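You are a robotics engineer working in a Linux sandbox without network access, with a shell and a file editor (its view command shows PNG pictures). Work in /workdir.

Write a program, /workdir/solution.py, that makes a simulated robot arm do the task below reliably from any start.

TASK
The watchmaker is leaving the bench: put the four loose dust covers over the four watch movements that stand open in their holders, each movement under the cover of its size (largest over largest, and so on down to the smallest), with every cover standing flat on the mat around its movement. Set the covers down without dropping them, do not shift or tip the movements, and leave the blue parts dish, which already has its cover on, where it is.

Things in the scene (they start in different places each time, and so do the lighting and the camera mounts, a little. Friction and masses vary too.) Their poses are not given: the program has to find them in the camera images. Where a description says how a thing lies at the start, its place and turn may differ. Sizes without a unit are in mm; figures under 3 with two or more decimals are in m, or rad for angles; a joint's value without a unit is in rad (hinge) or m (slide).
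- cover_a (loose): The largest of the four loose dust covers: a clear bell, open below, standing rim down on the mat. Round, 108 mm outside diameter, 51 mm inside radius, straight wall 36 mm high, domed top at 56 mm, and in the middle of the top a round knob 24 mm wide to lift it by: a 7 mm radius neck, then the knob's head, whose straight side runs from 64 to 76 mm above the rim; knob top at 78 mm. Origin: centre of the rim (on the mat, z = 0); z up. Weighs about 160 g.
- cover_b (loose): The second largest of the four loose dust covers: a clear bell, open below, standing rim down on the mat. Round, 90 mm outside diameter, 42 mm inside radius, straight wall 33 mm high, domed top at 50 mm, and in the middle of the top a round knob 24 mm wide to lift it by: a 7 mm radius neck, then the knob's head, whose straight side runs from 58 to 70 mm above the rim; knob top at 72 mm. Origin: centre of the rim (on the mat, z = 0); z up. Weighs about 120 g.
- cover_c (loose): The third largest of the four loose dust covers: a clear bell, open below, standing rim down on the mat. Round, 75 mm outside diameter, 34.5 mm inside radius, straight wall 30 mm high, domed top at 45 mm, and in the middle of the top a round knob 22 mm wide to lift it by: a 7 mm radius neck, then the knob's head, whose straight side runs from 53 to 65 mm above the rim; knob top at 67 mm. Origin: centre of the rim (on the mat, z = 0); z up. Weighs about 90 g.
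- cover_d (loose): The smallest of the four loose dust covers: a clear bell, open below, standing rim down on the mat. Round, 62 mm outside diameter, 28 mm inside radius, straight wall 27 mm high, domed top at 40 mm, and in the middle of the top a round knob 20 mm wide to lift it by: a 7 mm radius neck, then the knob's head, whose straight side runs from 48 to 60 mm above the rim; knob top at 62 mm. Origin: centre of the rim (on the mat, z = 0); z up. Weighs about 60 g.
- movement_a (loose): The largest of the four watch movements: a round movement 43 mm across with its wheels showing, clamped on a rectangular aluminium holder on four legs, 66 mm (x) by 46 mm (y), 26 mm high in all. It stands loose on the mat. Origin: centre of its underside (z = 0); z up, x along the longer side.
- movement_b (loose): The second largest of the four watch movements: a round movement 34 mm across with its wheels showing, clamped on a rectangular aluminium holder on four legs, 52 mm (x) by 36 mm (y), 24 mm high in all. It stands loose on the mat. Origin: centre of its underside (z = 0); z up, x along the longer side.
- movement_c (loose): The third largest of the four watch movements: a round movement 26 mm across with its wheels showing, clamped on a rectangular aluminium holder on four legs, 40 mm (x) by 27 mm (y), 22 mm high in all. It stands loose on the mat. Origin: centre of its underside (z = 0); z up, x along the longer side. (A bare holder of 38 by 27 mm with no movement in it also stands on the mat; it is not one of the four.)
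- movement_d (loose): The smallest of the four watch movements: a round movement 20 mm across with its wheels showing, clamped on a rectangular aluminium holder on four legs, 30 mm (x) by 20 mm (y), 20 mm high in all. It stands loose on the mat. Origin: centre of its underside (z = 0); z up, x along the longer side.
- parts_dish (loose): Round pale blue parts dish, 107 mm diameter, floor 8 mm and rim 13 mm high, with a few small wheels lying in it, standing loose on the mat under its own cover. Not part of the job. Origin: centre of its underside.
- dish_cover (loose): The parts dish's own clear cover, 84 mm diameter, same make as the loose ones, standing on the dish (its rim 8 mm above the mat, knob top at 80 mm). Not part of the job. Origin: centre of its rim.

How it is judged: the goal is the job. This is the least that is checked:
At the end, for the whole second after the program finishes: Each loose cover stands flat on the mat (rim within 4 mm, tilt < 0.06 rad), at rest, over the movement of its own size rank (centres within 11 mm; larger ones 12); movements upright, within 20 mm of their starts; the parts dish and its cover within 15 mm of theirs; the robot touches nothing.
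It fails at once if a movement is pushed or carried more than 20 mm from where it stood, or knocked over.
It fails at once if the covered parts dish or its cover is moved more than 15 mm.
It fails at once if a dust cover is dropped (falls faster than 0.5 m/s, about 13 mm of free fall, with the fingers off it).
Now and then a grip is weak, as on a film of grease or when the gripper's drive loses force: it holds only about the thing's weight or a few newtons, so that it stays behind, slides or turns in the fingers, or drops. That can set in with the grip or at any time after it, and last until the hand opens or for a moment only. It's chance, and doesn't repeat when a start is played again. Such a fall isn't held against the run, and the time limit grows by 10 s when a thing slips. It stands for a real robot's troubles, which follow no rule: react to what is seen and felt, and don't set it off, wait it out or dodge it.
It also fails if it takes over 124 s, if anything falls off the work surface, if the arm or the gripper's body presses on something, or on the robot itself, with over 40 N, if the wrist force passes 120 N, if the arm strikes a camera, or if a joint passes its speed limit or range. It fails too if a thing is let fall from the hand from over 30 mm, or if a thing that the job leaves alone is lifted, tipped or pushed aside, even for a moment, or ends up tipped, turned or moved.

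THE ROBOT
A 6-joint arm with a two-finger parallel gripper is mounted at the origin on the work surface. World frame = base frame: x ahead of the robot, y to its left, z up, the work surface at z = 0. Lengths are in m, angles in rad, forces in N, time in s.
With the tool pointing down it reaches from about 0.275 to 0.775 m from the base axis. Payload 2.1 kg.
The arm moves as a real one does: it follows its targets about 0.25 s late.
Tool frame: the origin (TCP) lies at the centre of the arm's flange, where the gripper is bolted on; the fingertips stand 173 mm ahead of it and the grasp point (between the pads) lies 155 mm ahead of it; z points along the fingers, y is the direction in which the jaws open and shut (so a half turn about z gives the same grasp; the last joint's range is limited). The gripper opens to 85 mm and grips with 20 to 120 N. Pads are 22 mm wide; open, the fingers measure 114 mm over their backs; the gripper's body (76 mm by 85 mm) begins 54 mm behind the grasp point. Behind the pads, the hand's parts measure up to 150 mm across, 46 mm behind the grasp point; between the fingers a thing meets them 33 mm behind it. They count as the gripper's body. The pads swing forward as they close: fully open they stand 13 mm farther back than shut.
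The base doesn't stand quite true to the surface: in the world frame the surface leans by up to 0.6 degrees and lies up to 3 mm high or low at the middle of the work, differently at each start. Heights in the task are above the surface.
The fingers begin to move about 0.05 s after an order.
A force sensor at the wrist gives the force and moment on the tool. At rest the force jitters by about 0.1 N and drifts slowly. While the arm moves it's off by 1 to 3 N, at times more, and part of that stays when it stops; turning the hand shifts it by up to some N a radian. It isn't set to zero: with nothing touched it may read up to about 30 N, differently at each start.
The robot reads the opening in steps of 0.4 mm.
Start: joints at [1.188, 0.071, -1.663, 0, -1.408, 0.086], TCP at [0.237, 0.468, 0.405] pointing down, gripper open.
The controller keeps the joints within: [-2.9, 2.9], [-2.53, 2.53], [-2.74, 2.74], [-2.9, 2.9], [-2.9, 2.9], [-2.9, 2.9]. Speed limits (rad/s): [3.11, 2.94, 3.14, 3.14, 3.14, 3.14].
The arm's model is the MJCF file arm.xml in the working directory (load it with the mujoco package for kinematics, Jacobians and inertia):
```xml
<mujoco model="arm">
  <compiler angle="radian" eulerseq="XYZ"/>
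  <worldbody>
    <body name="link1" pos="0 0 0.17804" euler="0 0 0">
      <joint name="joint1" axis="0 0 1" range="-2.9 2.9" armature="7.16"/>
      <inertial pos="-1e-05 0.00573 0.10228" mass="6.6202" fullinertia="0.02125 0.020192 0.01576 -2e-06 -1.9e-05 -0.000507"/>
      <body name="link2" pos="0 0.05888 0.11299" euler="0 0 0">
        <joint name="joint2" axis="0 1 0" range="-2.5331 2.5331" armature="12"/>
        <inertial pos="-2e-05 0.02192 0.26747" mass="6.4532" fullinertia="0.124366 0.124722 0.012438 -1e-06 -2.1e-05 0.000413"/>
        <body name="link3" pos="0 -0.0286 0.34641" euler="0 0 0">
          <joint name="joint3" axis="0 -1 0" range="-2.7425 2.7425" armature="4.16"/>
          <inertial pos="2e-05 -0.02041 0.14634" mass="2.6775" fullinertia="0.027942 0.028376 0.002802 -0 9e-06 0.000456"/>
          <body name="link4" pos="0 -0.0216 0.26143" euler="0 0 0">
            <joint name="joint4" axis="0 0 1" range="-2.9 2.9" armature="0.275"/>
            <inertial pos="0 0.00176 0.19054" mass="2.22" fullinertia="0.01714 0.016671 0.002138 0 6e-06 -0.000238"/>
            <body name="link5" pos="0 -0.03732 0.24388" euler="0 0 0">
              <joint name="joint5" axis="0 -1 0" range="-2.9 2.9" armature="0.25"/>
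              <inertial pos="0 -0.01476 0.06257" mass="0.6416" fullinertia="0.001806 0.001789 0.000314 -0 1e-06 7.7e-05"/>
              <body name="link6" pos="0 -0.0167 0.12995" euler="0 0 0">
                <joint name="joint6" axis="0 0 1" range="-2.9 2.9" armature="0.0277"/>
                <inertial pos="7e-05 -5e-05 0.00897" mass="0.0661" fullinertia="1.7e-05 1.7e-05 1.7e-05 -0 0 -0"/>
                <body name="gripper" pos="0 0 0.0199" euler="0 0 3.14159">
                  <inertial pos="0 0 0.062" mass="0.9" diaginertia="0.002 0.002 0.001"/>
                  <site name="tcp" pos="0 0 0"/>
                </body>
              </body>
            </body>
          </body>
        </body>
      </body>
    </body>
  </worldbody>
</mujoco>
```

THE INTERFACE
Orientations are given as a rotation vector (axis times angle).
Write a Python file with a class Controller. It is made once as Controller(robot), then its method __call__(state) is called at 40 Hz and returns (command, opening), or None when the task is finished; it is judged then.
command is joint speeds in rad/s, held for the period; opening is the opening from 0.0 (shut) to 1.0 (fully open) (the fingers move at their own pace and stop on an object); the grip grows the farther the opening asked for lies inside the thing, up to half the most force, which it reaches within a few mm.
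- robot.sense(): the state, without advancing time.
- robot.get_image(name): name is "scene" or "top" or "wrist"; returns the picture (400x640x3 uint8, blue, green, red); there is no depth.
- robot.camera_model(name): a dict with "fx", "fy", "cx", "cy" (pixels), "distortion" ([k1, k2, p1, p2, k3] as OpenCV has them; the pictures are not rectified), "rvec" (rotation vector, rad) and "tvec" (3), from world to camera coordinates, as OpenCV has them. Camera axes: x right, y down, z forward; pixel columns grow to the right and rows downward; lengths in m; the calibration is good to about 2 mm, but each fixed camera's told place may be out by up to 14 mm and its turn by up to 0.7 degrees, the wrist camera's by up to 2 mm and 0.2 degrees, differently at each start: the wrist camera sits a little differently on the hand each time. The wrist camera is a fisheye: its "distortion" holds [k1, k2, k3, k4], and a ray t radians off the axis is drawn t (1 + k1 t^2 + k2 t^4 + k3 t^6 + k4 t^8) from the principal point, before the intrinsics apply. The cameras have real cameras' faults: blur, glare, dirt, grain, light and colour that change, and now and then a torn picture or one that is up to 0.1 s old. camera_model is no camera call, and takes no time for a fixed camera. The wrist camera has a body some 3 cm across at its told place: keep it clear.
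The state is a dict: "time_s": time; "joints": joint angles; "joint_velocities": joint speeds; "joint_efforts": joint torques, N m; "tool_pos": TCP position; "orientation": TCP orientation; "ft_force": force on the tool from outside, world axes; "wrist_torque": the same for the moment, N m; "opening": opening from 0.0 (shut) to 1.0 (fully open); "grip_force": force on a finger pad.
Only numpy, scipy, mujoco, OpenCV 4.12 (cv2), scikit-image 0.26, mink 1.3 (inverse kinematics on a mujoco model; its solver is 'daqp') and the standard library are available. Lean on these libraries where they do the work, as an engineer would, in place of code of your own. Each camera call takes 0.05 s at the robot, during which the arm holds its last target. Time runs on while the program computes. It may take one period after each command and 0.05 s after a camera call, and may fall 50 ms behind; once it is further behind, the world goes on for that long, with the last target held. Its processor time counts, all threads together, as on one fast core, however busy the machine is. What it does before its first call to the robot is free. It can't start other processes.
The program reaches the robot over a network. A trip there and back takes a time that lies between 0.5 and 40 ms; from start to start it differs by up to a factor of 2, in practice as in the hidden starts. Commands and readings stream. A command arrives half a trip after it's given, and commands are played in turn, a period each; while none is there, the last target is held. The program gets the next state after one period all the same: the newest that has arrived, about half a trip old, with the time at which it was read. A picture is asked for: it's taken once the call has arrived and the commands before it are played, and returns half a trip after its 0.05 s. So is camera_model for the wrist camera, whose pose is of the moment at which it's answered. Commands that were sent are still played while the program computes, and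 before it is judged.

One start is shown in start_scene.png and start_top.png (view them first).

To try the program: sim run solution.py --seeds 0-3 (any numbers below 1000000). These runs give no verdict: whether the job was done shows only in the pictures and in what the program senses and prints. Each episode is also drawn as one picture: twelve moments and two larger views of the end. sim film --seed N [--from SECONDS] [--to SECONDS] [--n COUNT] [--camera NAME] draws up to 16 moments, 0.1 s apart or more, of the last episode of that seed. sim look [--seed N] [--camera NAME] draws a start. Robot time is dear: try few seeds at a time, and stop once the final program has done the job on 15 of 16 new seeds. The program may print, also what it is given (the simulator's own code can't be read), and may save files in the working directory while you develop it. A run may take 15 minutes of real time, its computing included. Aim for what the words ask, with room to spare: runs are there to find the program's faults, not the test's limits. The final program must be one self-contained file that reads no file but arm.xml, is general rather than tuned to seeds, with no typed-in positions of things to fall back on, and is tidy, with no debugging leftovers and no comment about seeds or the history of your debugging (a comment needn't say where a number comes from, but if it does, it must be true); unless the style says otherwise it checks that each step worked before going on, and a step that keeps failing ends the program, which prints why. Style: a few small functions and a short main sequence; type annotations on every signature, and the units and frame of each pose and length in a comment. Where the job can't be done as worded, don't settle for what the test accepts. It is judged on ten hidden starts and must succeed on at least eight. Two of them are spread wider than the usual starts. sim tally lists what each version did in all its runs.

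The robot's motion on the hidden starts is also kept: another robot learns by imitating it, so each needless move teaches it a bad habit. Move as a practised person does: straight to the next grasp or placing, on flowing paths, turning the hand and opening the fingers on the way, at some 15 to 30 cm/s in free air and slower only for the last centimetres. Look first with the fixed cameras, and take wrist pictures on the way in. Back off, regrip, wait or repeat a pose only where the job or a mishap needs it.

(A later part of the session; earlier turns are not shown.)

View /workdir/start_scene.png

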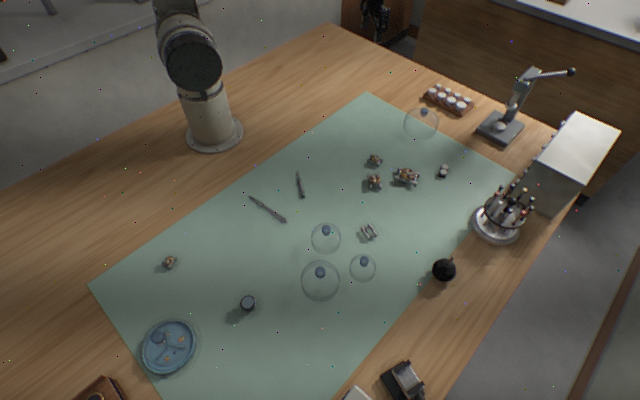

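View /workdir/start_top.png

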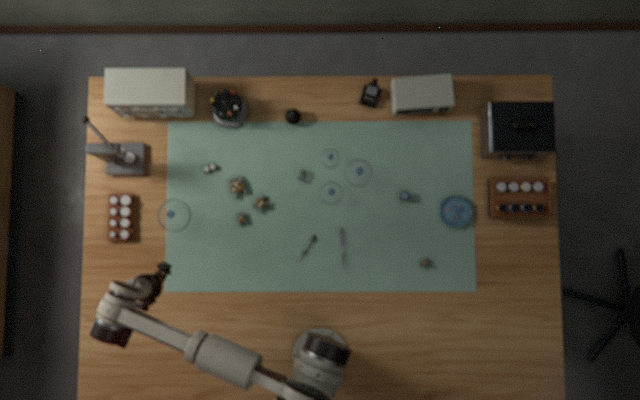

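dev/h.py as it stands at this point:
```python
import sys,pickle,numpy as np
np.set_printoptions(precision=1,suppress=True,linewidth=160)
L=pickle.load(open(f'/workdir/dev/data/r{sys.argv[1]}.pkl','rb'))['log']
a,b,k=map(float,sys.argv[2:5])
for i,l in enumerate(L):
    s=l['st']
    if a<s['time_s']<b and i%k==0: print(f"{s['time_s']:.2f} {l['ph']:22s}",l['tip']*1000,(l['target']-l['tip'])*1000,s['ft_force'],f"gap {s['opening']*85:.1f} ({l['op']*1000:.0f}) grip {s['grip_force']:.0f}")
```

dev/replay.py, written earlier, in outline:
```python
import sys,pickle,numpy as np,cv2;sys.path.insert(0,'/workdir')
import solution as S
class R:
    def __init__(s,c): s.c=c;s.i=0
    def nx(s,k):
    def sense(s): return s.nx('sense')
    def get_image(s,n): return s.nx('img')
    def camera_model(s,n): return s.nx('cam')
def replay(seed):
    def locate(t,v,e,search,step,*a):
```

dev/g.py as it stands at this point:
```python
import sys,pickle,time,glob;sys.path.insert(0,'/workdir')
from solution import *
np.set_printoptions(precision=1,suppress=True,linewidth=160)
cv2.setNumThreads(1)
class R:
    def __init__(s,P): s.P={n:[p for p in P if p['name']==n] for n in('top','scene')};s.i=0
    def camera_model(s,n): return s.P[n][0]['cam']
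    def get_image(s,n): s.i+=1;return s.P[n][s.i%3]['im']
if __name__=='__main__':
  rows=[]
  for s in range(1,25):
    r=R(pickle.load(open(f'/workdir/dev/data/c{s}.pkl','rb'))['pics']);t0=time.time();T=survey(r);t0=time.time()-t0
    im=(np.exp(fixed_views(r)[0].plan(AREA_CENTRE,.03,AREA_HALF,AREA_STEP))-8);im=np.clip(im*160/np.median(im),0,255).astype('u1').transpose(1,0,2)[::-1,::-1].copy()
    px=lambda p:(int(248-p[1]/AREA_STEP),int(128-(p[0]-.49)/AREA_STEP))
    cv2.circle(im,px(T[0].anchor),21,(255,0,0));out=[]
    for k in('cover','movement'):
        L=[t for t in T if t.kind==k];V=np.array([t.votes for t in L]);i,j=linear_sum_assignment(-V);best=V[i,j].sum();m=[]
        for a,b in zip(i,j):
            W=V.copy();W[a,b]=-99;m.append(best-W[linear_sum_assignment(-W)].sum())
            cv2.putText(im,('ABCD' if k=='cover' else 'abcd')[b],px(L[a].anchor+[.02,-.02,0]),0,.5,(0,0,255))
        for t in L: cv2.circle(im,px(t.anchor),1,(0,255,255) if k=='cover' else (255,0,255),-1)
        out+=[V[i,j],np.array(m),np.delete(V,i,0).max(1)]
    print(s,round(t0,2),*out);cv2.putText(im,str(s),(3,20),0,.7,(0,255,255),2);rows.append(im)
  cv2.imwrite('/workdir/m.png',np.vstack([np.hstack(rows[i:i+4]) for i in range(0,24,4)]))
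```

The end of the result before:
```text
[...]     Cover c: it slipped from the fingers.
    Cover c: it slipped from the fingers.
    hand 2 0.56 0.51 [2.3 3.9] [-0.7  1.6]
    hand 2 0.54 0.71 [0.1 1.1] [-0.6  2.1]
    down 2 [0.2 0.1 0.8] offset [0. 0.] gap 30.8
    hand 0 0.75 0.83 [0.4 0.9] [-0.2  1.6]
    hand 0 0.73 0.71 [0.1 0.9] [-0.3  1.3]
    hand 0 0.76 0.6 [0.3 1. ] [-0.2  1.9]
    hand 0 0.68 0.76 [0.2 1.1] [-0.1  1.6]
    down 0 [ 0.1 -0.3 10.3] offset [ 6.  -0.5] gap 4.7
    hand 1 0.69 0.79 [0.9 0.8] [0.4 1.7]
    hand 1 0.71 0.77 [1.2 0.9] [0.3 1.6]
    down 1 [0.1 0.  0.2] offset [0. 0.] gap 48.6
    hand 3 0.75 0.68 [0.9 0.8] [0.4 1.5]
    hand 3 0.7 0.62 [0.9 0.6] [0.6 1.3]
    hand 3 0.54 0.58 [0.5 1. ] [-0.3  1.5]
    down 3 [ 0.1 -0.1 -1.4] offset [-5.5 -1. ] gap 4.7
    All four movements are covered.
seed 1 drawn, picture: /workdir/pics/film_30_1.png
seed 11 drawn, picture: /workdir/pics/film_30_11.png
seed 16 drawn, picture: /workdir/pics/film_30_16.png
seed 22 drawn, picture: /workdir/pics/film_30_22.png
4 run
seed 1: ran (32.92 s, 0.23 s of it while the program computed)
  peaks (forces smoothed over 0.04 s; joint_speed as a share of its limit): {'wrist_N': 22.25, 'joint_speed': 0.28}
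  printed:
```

```bash
cd /workdir; python dev/h.py 22 2.5 9.5 3; cat > dev/k.py <<'E'
# picture of each landing: last wrist view before touchdown, the view after, and the clutter map
from replay import *
import io,contextlib
rows=[]
for seed in sys.argv[1:]:
    shots=[];obs=S.Bench.observe
    def observe(b,shot):
        obs(b,shot);shots.append((shot,b.held))
    S.Bench.observe=observe
    with contextlib.redirect_stdout(io.StringIO()): c=replay(seed)
    S.Bench.observe=obs;b=c.bench;row=[[],[],[]]
    for r in range(4):
        m=b.movements[r];p=b.position(m)
        i=max([i for i,(s,h) in enumerate(shots) if h is b.covers[r]] or [0])
        def pl(sh):
            im=np.exp(sh.view.plan(p,p[2]+.003,.08,.000667))-8;return np.clip(im*160/np.median(im),0,255).astype('u1')[:240,:240].copy()
        a,d=pl(shots[i][0]),pl(shots[min(i+1,len(shots)-1)][0]);cv2.putText(a,f'{seed}{"abcd"[r]}',(3,18),0,.6,(0,0,255),2)
        k=cv2.cvtColor(cv2.resize(np.clip(100+1000*(m.clutter.value()+np.zeros((81,81))),0,255).astype('u1'),(240,240)),cv2.COLOR_GRAY2BGR)
        o=(b.position(b.covers[r])-p)*1500
        cv2.circle(k,(int(120+o[0]),int(120+o[1])),int(S.COVER_RADIUS[r]*1500),(0,0,255))
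        row[0]+=[a,d];row[1]+=[k,k*0]
        print(seed,r,'final offset',o/1.5,'fits',m.fits.value(),'votes',m.votes%100)
    rows+=[np.hstack(row[0]),np.hstack(row[1])]
cv2.imwrite('/workdir/m.png',np.vstack(rows))
E
cd dev; python k.py 1 11 16 22
```

View /workdir/m.png

```text
2.52 pick/approach/travel/follow [462.2 330.8 154.8] [ 67.8 -40.5 -24.5] [ -6.8 -16.4 -28.3] gap 50.1 (50) grip 0
2.60 pick/approach/travel/follow [478.8 321.  149.1] [ 69.4 -40.8 -25. ] [ -8.7 -15.7 -29.2] gap 50.1 (50) grip 0
2.67 pick/approach/travel/follow [496.  310.8 143.1] [ 69.4 -40.3 -25. ] [ -7.1 -15.7 -30.2] gap 50.1 (50) grip 0
2.75 pick/approach/travel/follow [513.6 300.6 137.1] [ 66.7 -38.3 -24. ] [ -6.8 -16.9 -30.1] gap 50.1 (50) grip 0
2.91 pick/approach/confirm  [549.9 279.5 124.3] [ 41.9 -23.7 -15.1] [ -6.2 -16.  -29.3] gap 50.1 (50) grip 0
3.07 pick/approach/confirm/follow [573.7 264.8 115. ] [ 26.1 -13.8  -8.4] [ -7.8 -16.  -29.5] gap 50.1 (50) grip 0
3.14 pick/approach/confirm/follow [582.2 260.5 112.5] [ 22.2 -12.9  -7.3] [ -7.3 -16.3 -30.1] gap 50.1 (50) grip 0
3.22 pick/approach/confirm/follow [588.4 257.3 110.5] [ 18.1 -11.8  -5.8] [ -7.7 -15.1 -29.7] gap 50.1 (50) grip 0
3.29 pick/approach/confirm/follow [594.  254.4 109. ] [ 13.4 -10.   -4.3] [ -7.1 -14.9 -29.9] gap 50.1 (50) grip 0
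3.37 pick/approach/follow   [598.8 251.5 107.5] [ 9.3 -7.9 -3.1] [ -6.9 -15.  -30.2] gap 50.1 (50) grip 0
3.44 pick/approach/follow   [602.3 249.  106.3] [ 6.3 -5.9 -3.3] [ -7.2 -16.7 -29.9] gap 50.1 (50) grip 0
3.52 pick/approach/follow   [604.6 247.  105.5] [ 4.2 -4.2 -6.1] [ -7.  -16.  -29.5] gap 50.1 (50) grip 0
3.59 pick/approach/follow   [606.2 245.6 105. ] [  2.6  -2.8 -11.3] [ -7.2 -16.  -28.8] gap 50.1 (50) grip 0
3.67 pick/approach/follow   [607.1 244.5 103.8] [  1.7  -1.7 -17.1] [ -7.  -16.4 -29. ] gap 50.1 (50) grip 0
3.74 pick/approach/follow   [608.2 244.1 101.5] [  0.6  -1.3 -22. ] [ -7.2 -15.9 -29.1] gap 50.1 (50) grip 0
3.82 pick/approach/follow   [609.  243.9  97.7] [ -0.2  -1.1 -24.2] [ -7.4 -15.7 -29.6] gap 50.1 (50) grip 0
3.98 pick                   [608.7 243.2  84.8] [ -0.2  -0.1 -15.5] [ -6.8 -15.4 -28.9] gap 50.1 (50) grip 0
4.05 pick                   [608.5 242.9  79.7] [ -1.3   1.3 -14. ] [ -6.7 -15.2 -29.2] gap 50.1 (50) grip 0
4.12 pick                   [608.6 242.9  76. ] [ -2.7   2.5 -14.5] [ -7.2 -15.8 -29.1] gap 50.1 (50) grip 0
4.20 pick                   [608.6 242.9  72.7] [ -3.1   2.8 -16.5] [ -7.3 -16.  -29. ] gap 50.1 (50) grip 0
4.28 pick                   [608.1 243.3  69.2] [ -2.5   2.4 -18.2] [ -6.9 -16.  -29.2] gap 50.1 (50) grip 0
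4.35 pick                   [607.3 244.1  65.2] [ -1.7   1.6 -18. ] [ -6.7 -16.5 -29. ] gap 50.1 (50) grip 0
4.42 pick                   [606.6 244.8  60.6] [ -1.1   0.9 -15.2] [ -7.6 -15.7 -29.5] gap 50.1 (50) grip 0
4.50 pick                   [606.1 245.2  55.8] [ -0.6   0.5 -10.7] [ -7.5 -15.5 -29.6] gap 50.1 (50) grip 0
4.58 pick                   [605.7 245.4  51.6] [-0.2  0.4 -6.5] [ -7.6 -15.9 -29.9] gap 50.1 (50) grip 0
4.65 pick                   [605.5 245.4  48.7] [ 0.   0.3 -3.6] [ -7.3 -15.6 -29.4] gap 50.1 (19) grip 0
4.72 pick                   [605.5 245.5  47.1] [ 0.   0.2 -2. ] [ -6.9 -15.4 -29.3] gap 48.7 (19) grip 0
4.80 pick                   [605.6 245.6  46.4] [-0.1  0.1 -1.3] [ -7.3 -15.4 -29.3] gap 38.0 (19) grip 0
4.88 pick                   [605.7 245.7  46. ] [-0.2  0.  -0.9] [ -7.1 -15.4 -29.2] gap 27.0 (19) grip 0
4.95 place/approach/travel/follow [605.8 245.7  46. ] [-0.3  0.1 -0.8] [ -9.4 -15.7 -16.8] gap 19.9 (19) grip 42
5.03 place/approach/travel/follow [605.8 245.7  46. ] [-0.3  0.   0.7] [ -9.2 -16.2 -16.8] gap 19.9 (19) grip 42
5.10 place/approach/travel/follow [605.8 245.7  46. ] [-0.3  0.   5.2] [ -9.2 -16.3 -17. ] gap 19.9 (19) grip 42
5.17 place/approach/travel/follow [605.8 245.7  45.8] [-0.3  0.  13.2] [ -7.2 -15.3 -28.9] gap 19.9 (19) grip 42
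5.25 place/approach/travel/follow [605.4 245.5  46. ] [ 0.1  0.2 23.4] [ -7.  -15.2 -30.2] gap 21.3 (19) grip 9
5.33 place/approach/travel/follow [604.5 245.   48.1] [ 1.1  0.7 32.3] [ -7.3 -15.7 -31.2] gap 21.3 (19) grip 8
5.40 place/approach/travel/follow [604.6 245.1  53.8] [ 0.9  0.7 36.2] [ -7.  -16.1 -30.2] gap 21.3 (19) grip 6
5.47 place/approach/travel/follow [605.2 245.4  62.4] [-0.9  1.  34.3] [ -6.1 -16.5 -29.2] gap 21.3 (19) grip 2
5.55 withdraw               [605.7 245.7  72.2] [-5.2  2.7 27.8] [ -6.3 -15.4 -29. ] gap 19.2 (50) grip 0
5.62 withdraw               [605.9 245.9  81.5] [-12.7   6.3  19.3] [ -6.9 -15.5 -28.5] gap 23.8 (50) grip 0
5.70 withdraw/follow        [604.9 246.5  88.8] [-11.8   5.7  12. ] [ -7.3 -16.4 -29.1] gap 34.8 (50) grip 0
5.78 withdraw/follow        [602.6 248.1  94.3] [-9.5  4.1  6.6] [ -7.2 -16.  -28.5] gap 45.8 (50) grip 0
5.85 withdraw/follow        [599.1 249.9  97.5] [-5.9  2.3  3.6] [ -7.2 -16.2 -29. ] gap 50.1 (50) grip 0
5.92 withdraw/follow        [596.5 251.2  99.3] [-3.3  1.   2. ] [ -7.1 -15.8 -29.3] gap 50.1 (50) grip 0
6.00 pick/approach/follow   [594.2 252.  100.4] [-1.   0.2  1.1] [ -7.7 -15.6 -29.4] gap 50.1 (50) grip 0
6.15 pick/approach/follow   [593.8 252.  100.5] [-0.2  0.   0.6] [ -7.4 -15.8 -29.3] gap 50.1 (50) grip 0
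6.22 pick/approach/follow   [593.5 252.  100.7] [ 1.3 -0.8 -1.4] [ -7.2 -15.7 -29.1] gap 50.1 (50) grip 0
6.30 pick/approach/follow   [593.5 252.  100.9] [ 3.6 -2.4 -5.2] [ -7.2 -15.9 -29. ] gap 50.1 (50) grip 0
6.38 pick/approach/follow   [593.5 252.  100.9] [  6.4  -4.3 -10.5] [ -7.3 -15.6 -29.2] gap 50.1 (50) grip 0
6.45 pick/approach/follow   [593.9 251.6 100. ] [  8.6  -5.6 -15.8] [ -7.8 -15.9 -28.7] gap 50.1 (50) grip 0
6.53 pick/approach/follow   [595.7 250.8  97.6] [  8.4  -5.8 -19.3] [ -7.5 -15.9 -29.2] gap 50.1 (50) grip 0
6.60 pick                   [600.3 247.4  87.7] [  4.4  -2.8 -14. ] [ -6.7 -16.  -28.5] gap 50.1 (50) grip 0
6.76 pick                   [601.8 246.   82.4] [  2.9  -1.5 -12.2] [ -7.5 -16.  -29.5] gap 50.1 (50) grip 0
6.83 pick                   [602.8 245.1  78.6] [  1.8  -0.6 -12.1] [ -6.9 -16.5 -29.4] gap 50.1 (50) grip 0
6.91 pick                   [603.7 244.9  76. ] [  0.8  -0.5 -14.4] [ -7.3 -16.  -29.6] gap 50.1 (50) grip 0
6.98 pick                   [604.7 245.1  73.6] [ -0.2  -0.6 -18. ] [ -6.6 -15.6 -29.1] gap 50.1 (50) grip 0
7.06 pick                   [605.1 245.1  70.4] [ -0.6  -0.7 -20.2] [ -7.2 -16.  -29.7] gap 50.1 (50) grip 0
7.13 pick                   [605.  245.   65.8] [ -0.5  -0.5 -19. ] [ -7.2 -15.8 -28.6] gap 50.1 (50) grip 0
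7.21 pick                   [604.8 244.8  60.6] [ -0.3  -0.3 -15. ] [ -7.5 -16.1 -29.6] gap 50.1 (50) grip 0
7.28 pick                   [604.5 244.6  55.4] [ -0.1  -0.2 -10. ] [ -7.  -16.  -29.4] gap 50.1 (50) grip 0
7.36 pick                   [604.3 244.5  51.3] [ 0.1 -0.  -5.8] [ -7.5 -15.8 -29.7] gap 50.1 (50) grip 0
7.43 pick                   [604.3 244.4  48.7] [ 0.2  0.  -3.2] [ -7.5 -15.8 -30.3] gap 50.1 (19) grip 0
7.51 pick                   [604.4 244.5  47.3] [ 0.1  0.  -1.9] [ -7.3 -15.9 -29.4] gap 45.5 (19) grip 0
7.58 pick                   [604.5 244.5  46.7] [-0.1 -0.1 -1.3] [ -7.6 -15.9 -29.6] gap 34.5 (19) grip 0
7.66 pick                   [604.6 244.6  46.4] [-0.1 -0.1 -0.9] [ -7.4 -15.8 -29.6] gap 23.1 (19) grip 0
7.73 place/approach/travel/follow [604.7 244.6  46.4] [-0.2 -0.1 -0.6] [ -9.7 -16.5 -16.3] gap 19.9 (19) grip 43
7.81 place/approach/travel/follow [604.7 244.6  46.4] [-0.2 -0.1  1.7] [ -9.7 -16.5 -16.1] gap 19.9 (19) grip 43
7.88 place/approach/travel/follow [604.7 244.6  46.2] [-0.3 -0.1  7.5] [ -7.4 -15.9 -29.9] gap 19.9 (19) grip 42
7.96 place/approach/travel/follow [604.7 244.6  46.2] [-0.2 -0.1 16.4] [ -7.3 -15.5 -30.2] gap 21.0 (19) grip 14
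8.03 place/approach/travel/follow [603.9 244.2  46.7] [ 0.5  0.3 26.6] [ -7.5 -15.6 -29.8] gap 21.3 (19) grip 2
8.11 place/approach/travel/follow [603.3 243.9  50. ] [ 1.2  0.6 34.1] [ -7.9 -15.7 -30.1] gap 21.3 (19) grip 2
8.18 place/approach/travel/follow [603.6 244.1  56.8] [ 0.6  0.6 36.1] [ -7.4 -15.6 -30. ] gap 21.3 (19) grip 1
8.26 withdraw               [604.2 244.4  66. ] [-1.9  1.3 32.5] [ -7.  -15.6 -29.2] gap 19.9 (50) grip 0
8.33 withdraw               [604.7 244.6  75.7] [-7.3  3.7 25. ] [ -6.8 -15.6 -30. ] gap 18.8 (50) grip 0
8.41 withdraw/follow        [604.7 244.6  84.4] [-12.5   6.5  16.6] [ -7.3 -16.2 -29.3] gap 27.4 (50) grip 0
8.48 withdraw/follow        [603.5 245.3  91.1] [-11.3   5.8  10. ] [ -6.8 -16.4 -29.1] gap 38.4 (50) grip 0
8.56 withdraw/follow        [600.6 247.1  95.8] [-8.4  4.   5.4] [ -7.6 -16.  -29.3] gap 49.0 (50) grip 0
8.63 withdraw/follow        [597.1 249.   98.5] [-5.   2.1  2.9] [ -7.5 -15.4 -28.7] gap 50.1 (50) grip 0
8.71 withdraw/follow        [594.9 250.2  99.9] [-2.8  0.9  1.6] [ -7.7 -15.7 -29. ] gap 50.1 (50) grip 0
8.87 pick/approach/follow   [593.  250.8 100.7] [-0.7  0.2  1. ] [ -7.4 -16.1 -29.2] gap 50.1 (50) grip 0
8.94 pick/approach/follow   [592.6 250.9 100.8] [ 0.2 -0.1  0. ] [ -7.2 -15.8 -29.2] gap 50.1 (50) grip 0
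9.02 pick/approach/follow   [592.4 250.9 101. ] [ 2.1 -1.2 -2.6] [ -7.2 -15.7 -29.3] gap 50.1 (50) grip 0
9.09 pick/approach/follow   [592.4 250.9 101.1] [ 4.8 -2.8 -6.9] [ -7.  -16.  -29.2] gap 50.1 (50) grip 0
9.17 pick/approach/follow   [592.4 250.8 100.9] [  7.8  -4.5 -12.5] [ -7.3 -15.4 -28.8] gap 50.1 (50) grip 0
9.24 pick/approach/follow   [593.4 250.4  99.6] [  9.3  -5.5 -17.3] [ -7.  -15.2 -28.9] gap 50.1 (50) grip 0
9.32 pick/approach/follow   [595.6 249.4  96.6] [  8.4  -5.3 -20. ] [ -6.9 -15.4 -29.3] gap 50.1 (50) grip 0
9.47 pick                   [600.3 246.1  85.9] [  4.1  -2.3 -13.4] [ -6.6 -15.7 -28.8] gap 50.1 (50) grip 0
Traceback (most recent call last):
  File "/workdir/dev/k.py", line 10, in <module>
    with contextlib.redirect_stdout(io.StringIO()): c=replay(seed)
                                                      ~~~~~~^^^^^^
  File "/workdir/dev/replay.py", line 15, in replay
    r=R(pickle.load(open(f'/workdir/dev/data/r{seed}.pkl','rb'))['calls']);c=S.Controller(r);replay.c=c
                                                                             ~~~~~~~~~~~~^^^
  File "/workdir/solution.py", line 654, in __init__
    self.robot, self.arm = robot, Arm(robot)
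                                  ~~~^^^^^^^
  File "/workdir/solution.py", line 566, in __init__
    self.model = mujoco.MjModel.from_xml_path("arm.xml")
                 ~~~~~~~~~~~~~~~~~~~~~~~~~~~~^^^^^^^^^^^
ValueError: ParseXML: Error opening file 'arm.xml'
```

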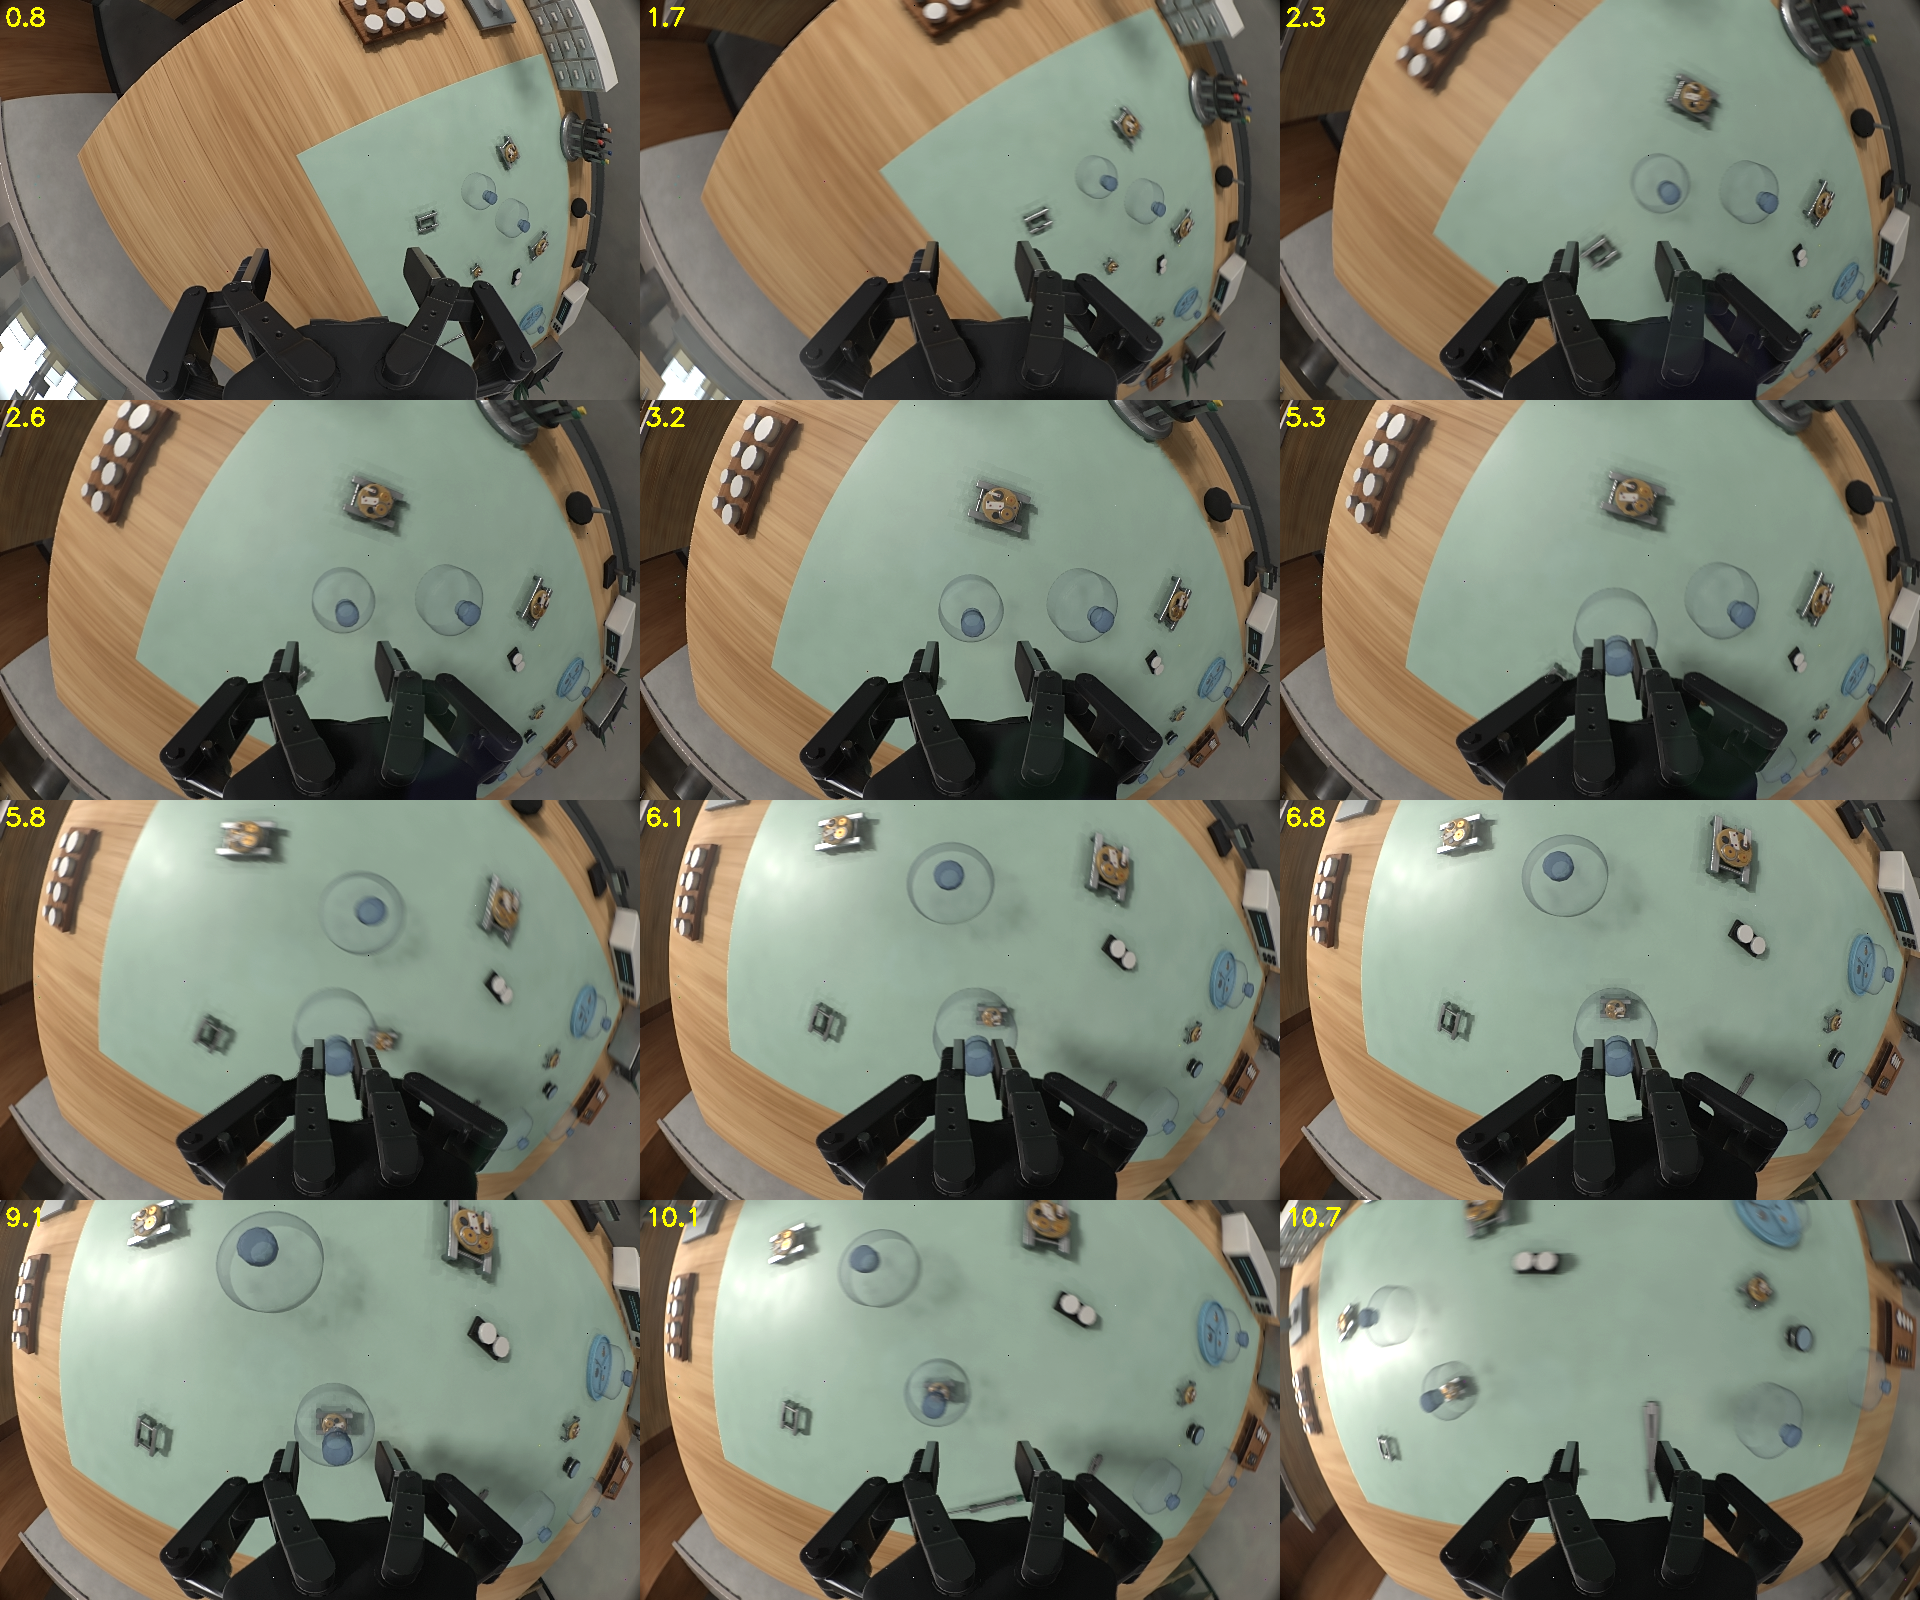

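```bash
cd /workdir; python dev/k.py 1 11 16 22
```

View /workdir/m.png

```text
1 0 final offset [ 0.69 -2.99  0.34] fits [ 0.25 -0.05  0.07  0.01] votes [3.97 3.12 0.   0.  ]
1 1 final offset [1.03 1.3  0.18] fits [-0.17  0.23 -0.11  0.02] votes [2.59 3.99 2.62 0.  ]
1 2 final offset [0.03 1.44 0.32] fits [-0.25 -0.13  0.24 -0.04] votes [0.   1.97 3.97 2.  ]
1 3 final offset [1.05 1.32 0.05] fits [-0.27 -0.23 -0.07  0.22] votes [0.   0.   1.64 4.  ]
11 0 final offset [0.15 1.23 0.3 ] fits [ 0.21 -0.08  0.03  0.07] votes [3.92 3.33 0.   0.  ]
11 1 final offset [6.99 1.8  0.02] fits [-0.21  0.17 -0.07  0.02] votes [1.95 3.9  3.13 0.  ]
11 2 final offset [-1.62  0.32  0.22] fits [-0.31 -0.23  0.08 -0.08] votes [0.   2.39 4.   1.54]
11 3 final offset [-0.55  0.07 -0.16] fits [-0.33 -0.27 -0.16  0.14] votes [0.   0.   0.   3.76]
16 0 final offset [-4.03  2.32 -0.01] fits [ 0.25 -0.1  -0.02  0.09] votes [3.96 2.29 0.   0.  ]
16 1 final offset [ 6.99 -3.2   0.37] fits [-0.17  0.25 -0.12  0.02] votes [3.6  3.78 1.01 0.  ]
16 2 final offset [-0.49  0.85 -0.03] fits [-0.29 -0.18  0.28 -0.07] votes [0.   3.04 3.92 0.55]
16 3 final offset [0.48 1.22 0.  ] fits [-0.3  -0.27 -0.18  0.18] votes [99.   99.    1.2   2.94]
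22 0 final offset [ 4.87 -1.95  1.81] fits [ 0.24 -0.04  0.07  0.12] votes [3.97 3.12 0.   0.  ]
22 1 final offset [0.17 1.49 0.24] fits [-0.18  0.29 -0.02  0.08] votes [2.84 4.   2.34 0.  ]
22 2 final offset [-1.28 -1.94  0.01] fits [-0.23 -0.19  0.21 -0.  ] votes [0.   2.03 3.98 1.94]
22 3 final offset [-2.44 -1.67  0.32] fits [-0.34 -0.27 -0.13  0.24] votes [0.   0.   0.09 3.84]
```

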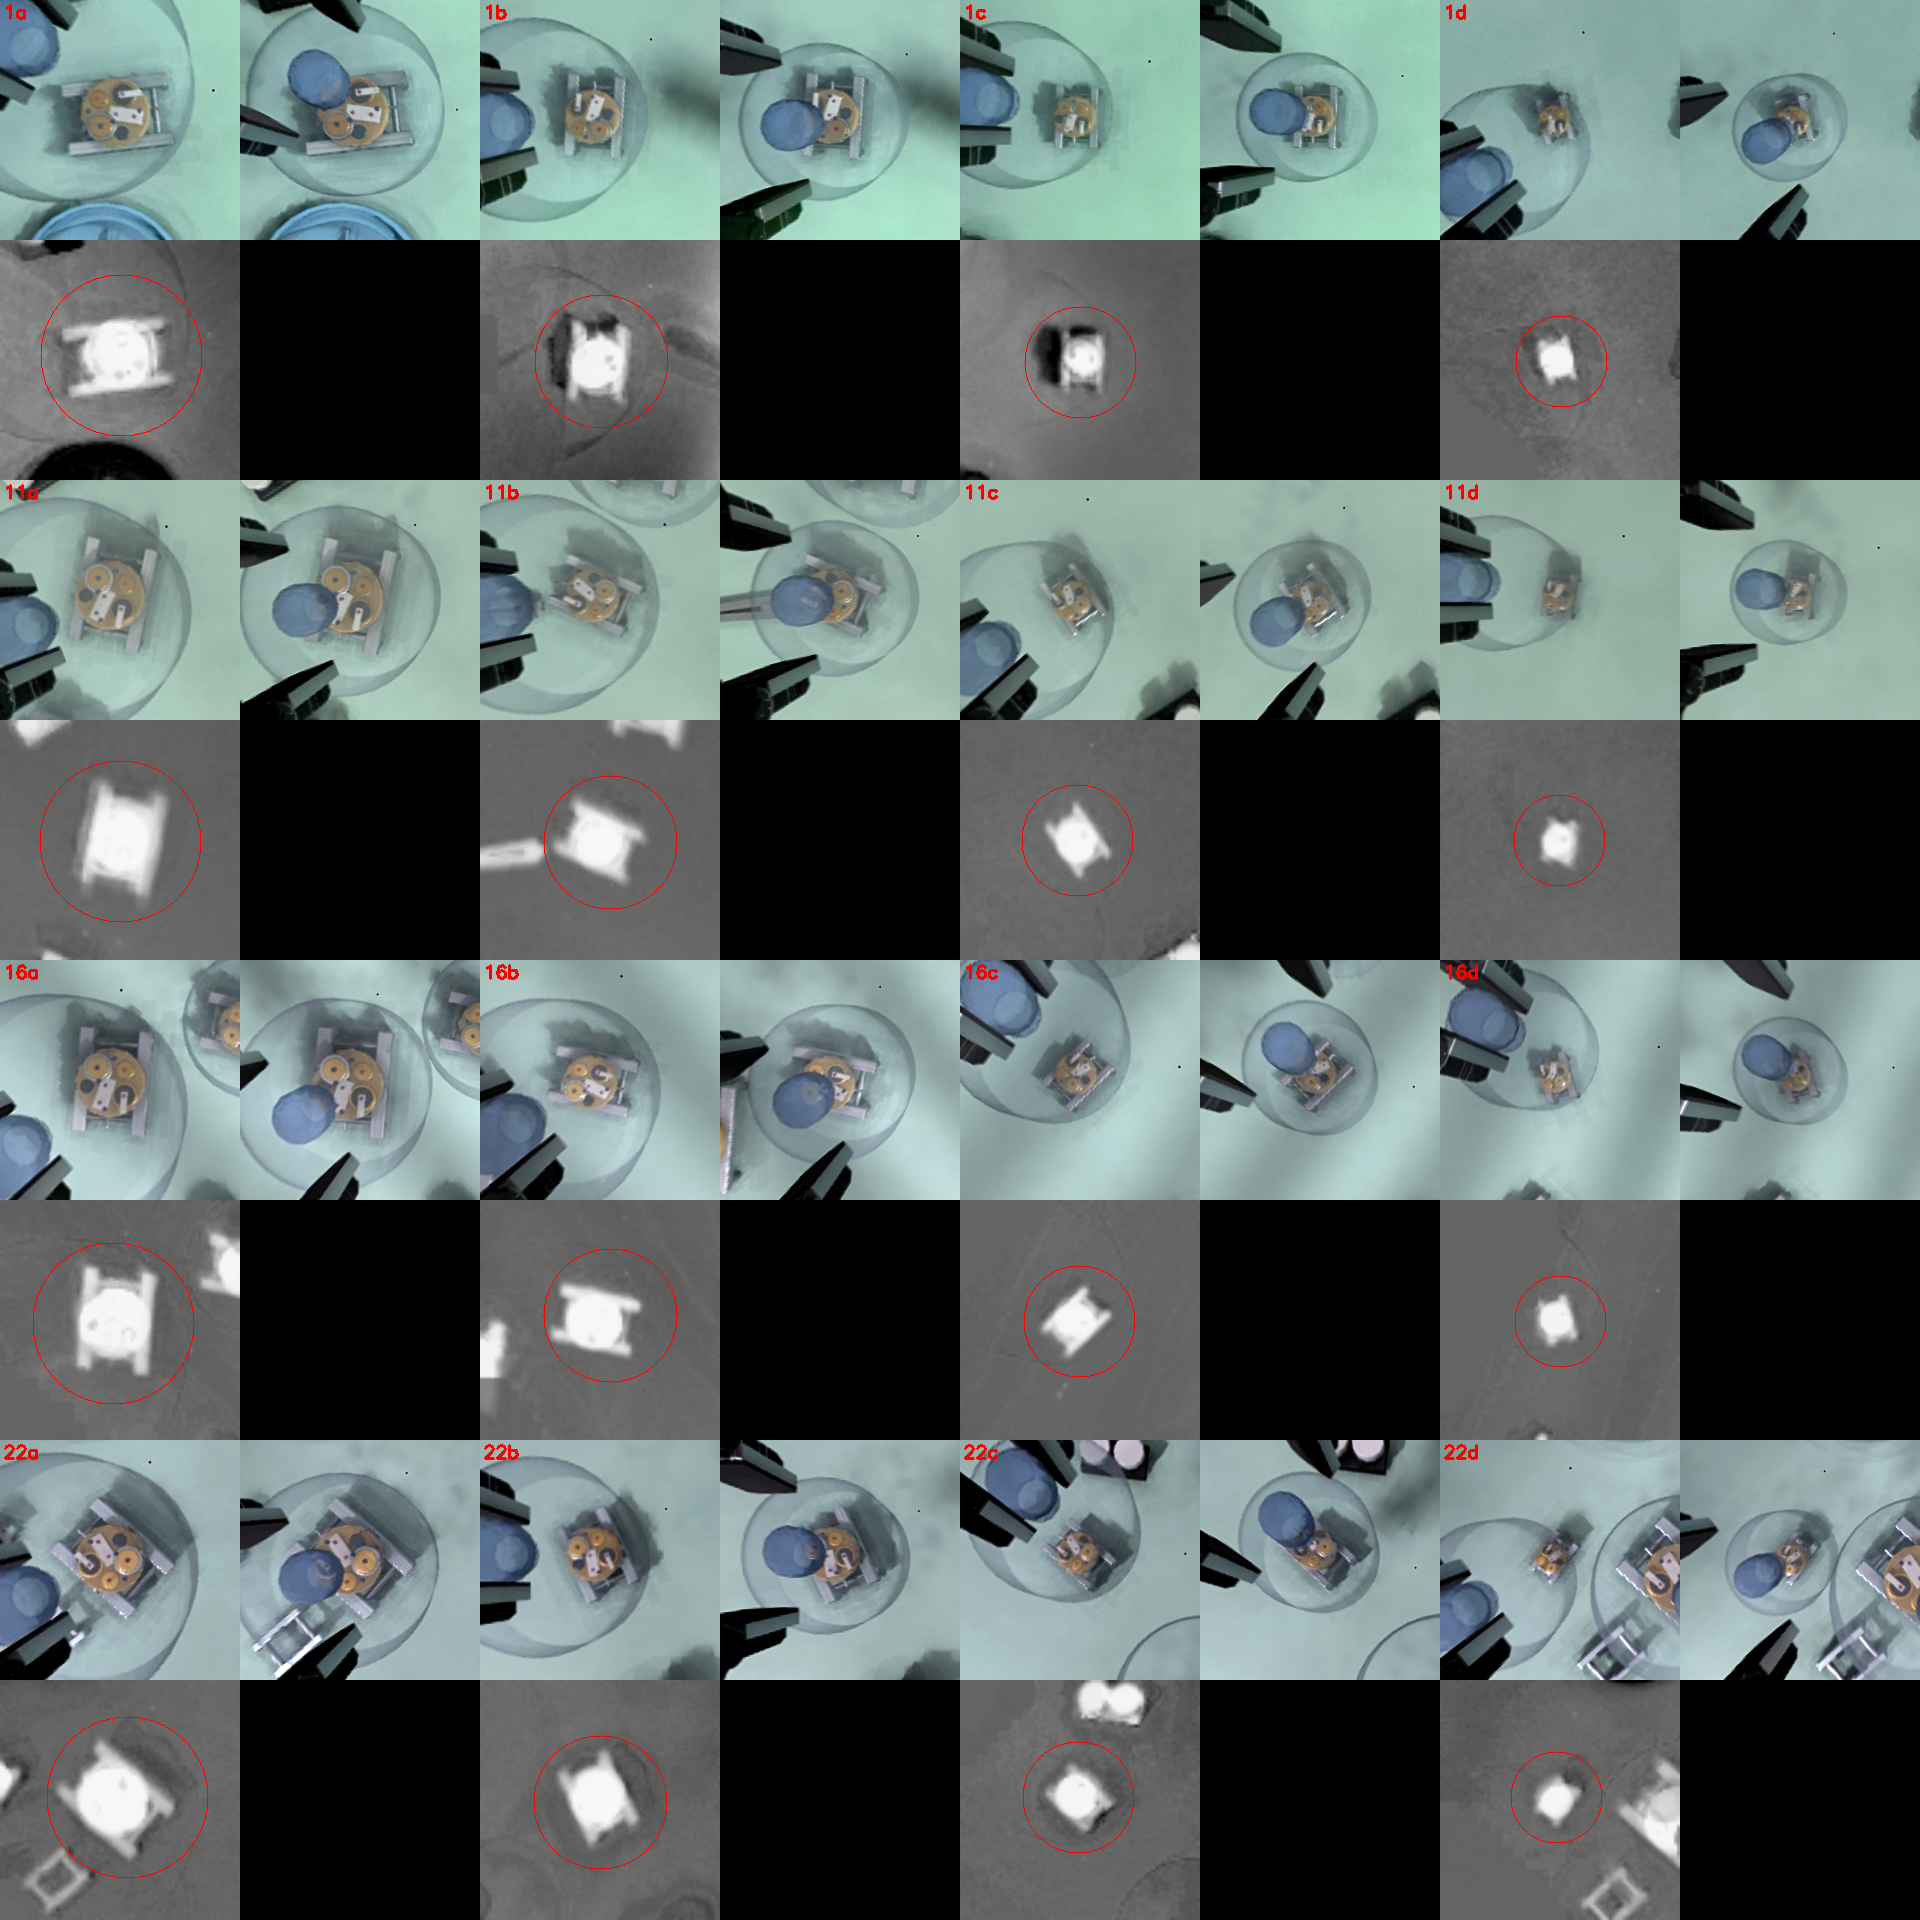

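```bash
cd /workdir; cat > dev/l.py <<'E'
import pickle,numpy as np
np.set_printoptions(precision=3,suppress=True,linewidth=160)
for seed in (22,1):
  L=pickle.load(open(f'/workdir/dev/data/r{seed}.pkl','rb'))['log']
  for i in range(20,len(L)):
    if L[i]['ph'].startswith('withdraw') and L[i-1]['ph']=='place':
        print(seed,L[i]['st']['time_s'])
        for j in range(i-5,i+5,2):
            F=L[j]['st']['ft_force']-L[i-15]['st']['ft_force'];T=L[j]['st']['wrist_torque']-L[i-15]['st']['wrist_torque'];rz=-.173-L[j-3]['hang']
            print('   ',F,T,np.array([rz*F[0]-T[1],T[0]+rz*F[1]])/F[2])
E
python dev/l.py; cat > dev/m.py <<'E'
from g import *
np.set_printoptions(precision=3)
for s in range(1,25):
    r=R(pickle.load(open(f'/workdir/dev/data/c{s}.pkl','rb'))['pics']);T=survey(r);V=fixed_views(r)
    F=[foreground(v,.02,T[0].anchor)[0] for v in V];M=[t for t in T if t.kind=='movement']
    out=[]
    for t in M:
        if t.votes.max()>-1.5 and t.votes.argmax()>=2 or t.votes.max()<2 and t.votes.max()>0:
            w=distances(t.anchor,F[0])<.012
            print(s,t.anchor[:2],t.votes.round(1),*[np.array([blur(f@YELLOW,sg)[w].max() for f in F]) for sg in (1.5,3)],np.array([blur(f@RED,3)[w].max() for f in F]))
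E
cd dev; python m.py
```

```text
22 13.7167
    [ 0.312 -0.624  0.152] [ 0.006 -0.     0.006] [-0.457  0.955]
    [ 0.231 -0.744  2.192] [-0.055 -0.006  0.001] [-0.021  0.05 ]
    [-1.619 -2.399 18.344] [-0.329  0.338  0.01 ] [0.001 0.011]
    [-3.244 -3.766 19.386] [-0.597  0.639  0.007] [0.004 0.012]
    [-3.959 -4.278 21.442] [-0.673  0.78   0.01 ] [0.005 0.013]
22 22.35
    [-0.713 -0.14  -0.189] [-0.005  0.001 -0.004] [-0.876 -0.144]
    [ 0.356 -0.438  4.334] [-0.005 -0.062 -0.003] [-0.005  0.022]
    [ 1.227 -1.011  7.75 ] [ 0.042 -0.167 -0.017] [-0.015  0.036]
    [ 2.242 -1.546  9.512] [ 0.09  -0.242 -0.044] [-0.03   0.047]
    [ 2.317 -0.785  9.033] [ 0.167 -0.277 -0.074] [-0.029  0.039]
22 29.425
    [ 0.165 -0.579 -0.211] [-0.018 -0.001 -0.019] [ 0.174 -0.539]
    [ 0.169 -0.606  0.013] [-0.011  0.011 -0.017] [-3.676  9.489]
    [-2.193  0.529 16.204] [ 0.171  0.435 -0.02 ] [0.004 0.003]
    [-4.184  0.388 17.022] [ 0.166  0.802 -0.023] [0.009 0.005]
    [-5.159  0.472 18.562] [ 0.157  0.958 -0.008] [0.012 0.003]
22 36.7167
    [0.337 0.551 0.052] [-0.005 -0.022  0.008] [-1.002 -2.417]
    [-0.077  0.936  4.027] [0.139 0.009 0.002] [ 0.002 -0.016]
    [-1.68   2.853 17.666] [0.49  0.297 0.001] [ 0.004 -0.007]
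    [-3.263  4.177 19.036] [0.69  0.577 0.004] [ 0.007 -0.011]
    [-3.887  4.71  22.395] [0.799 0.691 0.007] [ 0.007 -0.01 ]
1 6.9667
    [-0.247  0.316 -0.171] [-0.009  0.013  0.016] [-0.262  0.483]
    [-0.12  -0.141  0.104] [-0.009  0.008  0.   ] [0.191 0.234]
    [-1.742  0.018 13.745] [-0.077  0.308 -0.003] [ 0.007 -0.006]
    [-2.455 -1.01  14.085] [-0.239  0.438  0.007] [ 0.01 -0.  ]
    [-1.97  -1.395 13.744] [-0.298  0.375 -0.001] [0.006 0.002]
1 15.7583
    [-0.755  0.177 -0.453] [ 0.003  0.002 -0.009] [-0.359  0.078]
    [-0.693  0.651 -0.483] [ 0.012 -0.004  0.004] [-0.32   0.267]
    [-1.45   3.648 16.528] [0.476 0.168 0.004] [ 0.009 -0.019]
    [-2.506  4.658 22.223] [ 0.676  0.322 -0.009] [ 0.01  -0.015]
    [-2.971  4.492 23.177] [ 0.665  0.432 -0.005] [ 0.009 -0.013]
1 23.55
    [-0.165  0.113  0.033] [ 0.01   0.007 -0.005] [ 0.931 -0.485]
    [-0.337 -0.551  3.779] [0.017 0.023 0.004] [0.014 0.038]
    [-2.312  0.983 10.7  ] [0.272 0.338 0.003] [0.018 0.004]
    [-2.182  0.704 10.607] [0.222 0.315 0.002] [0.017 0.006]
    [-2.34   0.764 12.373] [0.258 0.363 0.001] [0.014 0.007]
1 30.1667
    [ 0.402 -0.133  0.474] [-0.001  0.007 -0.006] [-0.203  0.06 ]
    [-0.245 -0.468  4.104] [-0.039  0.046 -0.002] [0.002 0.016]
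    [-2.727  0.823 14.584] [ 0.217  0.479 -0.011] [0.009 0.002]
    [-2.699  0.19  13.781] [ 0.087  0.458 -0.002] [0.01  0.003]
    [-2.646  0.729 15.896] [0.118 0.526 0.004] [ 0.004 -0.003]
1 [ 0.35  -0.265] [0.  0.  1.5 4. ] [0.125 0.233] [0.076 0.131] [0.127 0.169]
1 [0.62 0.05] [0.  1.7 3.9 2.3] [0.206 0.2  ] [0.145 0.121] [0.156 0.185]
2 [0.46  0.145] [0.  0.  2.8 3.8] [0.188 0.174] [0.12  0.123] [0.146 0.096]
3 [0.387 0.36 ] [0.  0.  3.1 3.6] [0.185 0.188] [0.13  0.134] [0.112 0.125]
3 [0.417 0.075] [0.  0.  0.  3.5] [0.188 0.181] [0.124 0.124] [0.082 0.087]
4 [ 0.362 -0.223] [0.  2.9 4.  0.8] [0.223 0.275] [0.153 0.163] [0.205 0.215]
4 [0.552 0.41 ] [-1.4 -1.4  0.1  2.6] [0.164 0.1  ] [0.117 0.043] [0.093 0.109]
5 [ 0.412 -0.21 ] [0.  2.1 4.  1.9] [0.191 0.279] [0.136 0.176] [0.19  0.201]
5 [ 0.537 -0.02 ] [0.  0.  0.9 4. ] [0.165 0.171] [0.105 0.097] [0.121 0.151]
6 [ 0.502 -0.185] [0.  2.1 4.  1.9] [0.182 0.211] [0.128 0.119] [0.203 0.18 ]
6 [ 0.37  -0.365] [0.  0.  3.2 3.6] [0.189 0.215] [0.114 0.102] [0.161 0.151]
6 [ 0.502 -0.268] [-0.5 -0.5  2.1  3.4] [0.093 0.106] [0.07  0.063] [0.083 0.1  ]
7 [ 0.425 -0.203] [0.  2.6 4.  1.3] [0.21 0.2 ] [0.153 0.144] [0.194 0.197]
7 [0.583 0.323] [-2.1 -2.1 -1.   1.9] [0.154 0.115] [0.099 0.063] [0.122 0.138]
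8 [ 0.61  -0.177] [0.  0.  1.7 4. ] [0.152 0.202] [0.092 0.114] [0.146 0.162]
8 [0.383 0.225] [0.  1.4 3.9 2.5] [0.223 0.165] [0.148 0.101] [0.173 0.157]
9 [ 0.637 -0.175] [0.  3.2 3.9 0.2] [0.291 0.251] [0.185 0.168] [0.209 0.206]
9 [0.603 0.275] [0.  0.  0.1 3.8] [0.179 0.175] [0.109 0.096] [0.122 0.13 ]
10 [0.33  0.288] [0.  2.1 4.  1.8] [0.258 0.22 ] [0.169 0.129] [0.205 0.182]
10 [ 0.43  -0.115] [0.  0.  3.2 3.5] [0.179 0.254] [0.112 0.15 ] [0.158 0.177]
11 [ 0.405 -0.378] [0.  2.3 4.  1.6] [0.181 0.255] [0.119 0.163] [0.167 0.225]
11 [ 0.65 -0.02] [0.  0.  0.  3.8] [0.126 0.176] [0.075 0.099] [0.125 0.147]
12 [0.527 0.32 ] [0.  0.  1.9 4. ] [0.17  0.133] [0.109 0.075] [0.133 0.134]
12 [0.55  0.062] [0.  2.9 3.9 0.7] [0.269 0.13 ] [0.184 0.092] [0.205 0.122]
13 [ 0.497 -0.408] [0.  0.  2.2 3.9] [0.148 0.211] [0.091 0.116] [0.14  0.147]
13 [ 0.705 -0.022] [0.  1.4 3.9 2.5] [0.215 0.307] [0.137 0.192] [0.173 0.178]
14 [ 0.38  -0.362] [0.  2.1 4.  1.8] [0.247 0.281] [0.159 0.178] [0.195 0.217]
14 [0.482 0.147] [0.  0.  0.3 3.9] [0.161 0.227] [0.099 0.124] [0.139 0.128]
15 [ 0.695 -0.165] [0.  2.8 4.  0.9] [0.214 0.247] [0.156 0.148] [0.2   0.178]
15 [ 0.608 -0.335] [0.  0.  2.7 3.8] [0.177 0.195] [0.113 0.106] [0.153 0.162]
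15 [0.555 0.568] [0.2 0.2 0.2 0.2] [0.044 0.022] [0.037 0.016] [0.026 0.022]
15 [ 0.453 -0.59 ] [0.1 0.1 0.1 0.1] [0.151 0.079] [0.113 0.055] [0.079 0.04 ]
16 [0.38  0.247] [0.5 3.4 3.8 0. ] [0.287 0.179] [0.2   0.139] [0.206 0.17 ]
16 [0.397 0.147] [-1.1 -1.1  0.6  2.9] [0.176 0.119] [0.101 0.069] [0.148 0.148]
17 [0.565 0.318] [0.  2.1 4.  1.9] [0.231 0.173] [0.158 0.089] [0.201 0.153]
17 [0.467 0.508] [-2.5 -2.5 -1.2  1.5] [0.155 0.087] [0.087 0.032] [0.142 0.074]
18 [ 0.41 -0.29] [0.  2.4 4.  1.5] [0.244 0.243] [0.159 0.161] [0.198 0.214]
18 [0.575 0.388] [-0.5 -0.5 -0.5  3. ] [0.169 0.186] [0.095 0.096] [0.11  0.131]
19 [0.49  0.025] [0.  2.1 4.  1.9] [0.22  0.289] [0.143 0.169] [0.187 0.188]
19 [ 0.637 -0.058] [0.  0.  0.7 3.9] [0.148 0.241] [0.084 0.121] [0.134 0.155]
20 [0.435 0.013] [0.  0.  1.3 4. ] [0.162 0.198] [0.096 0.118] [0.139 0.119]
20 [ 0.487 -0.527] [1.8 1.8 1.8 1.8] [0.203 0.292] [0.144 0.176] [0.206 0.213]
21 [0.39 0.35] [0.  3.  3.9 0.7] [0.286 0.082] [0.194 0.048] [0.208 0.124]
21 [ 0.438 -0.292] [0.  0.  3.  3.6] [0.2   0.139] [0.122 0.082] [0.156 0.147]
22 [0.45  0.323] [0.  1.7 3.9 2.2] [0.19  0.175] [0.136 0.107] [0.193 0.12 ]
22 [ 0.417 -0.34 ] [0.  0.  0.  3.6] [0.156 0.212] [0.092 0.115] [0.116 0.148]
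23 [ 0.585 -0.352] [0.  2.5 4.  1.4] [0.202 0.294] [0.135 0.169] [0.201 0.22 ]
23 [0.772 0.09 ] [0.  1.5 3.9 2.4] [0.371 0.159] [0.24  0.102] [0.054 0.071]
23 [0.458 0.453] [0.  0.  3.2 3.6] [0.188 0.103] [0.12  0.049] [0.129 0.113]
23 [0.222 0.455] [-5.  -5.  -5.  -1.3] [0.061 0.124] [0.033 0.071] [0.043 0.07 ]
24 [ 0.623 -0.125] [0.  3.1 3.9 0.5] [0.256 0.243] [0.167 0.163] [0.219 0.21 ]
24 [0.445 0.09 ] [-1.3 -1.3  0.1  2.7] [0.164 0.11 ] [0.094 0.065] [0.141 0.145]
```

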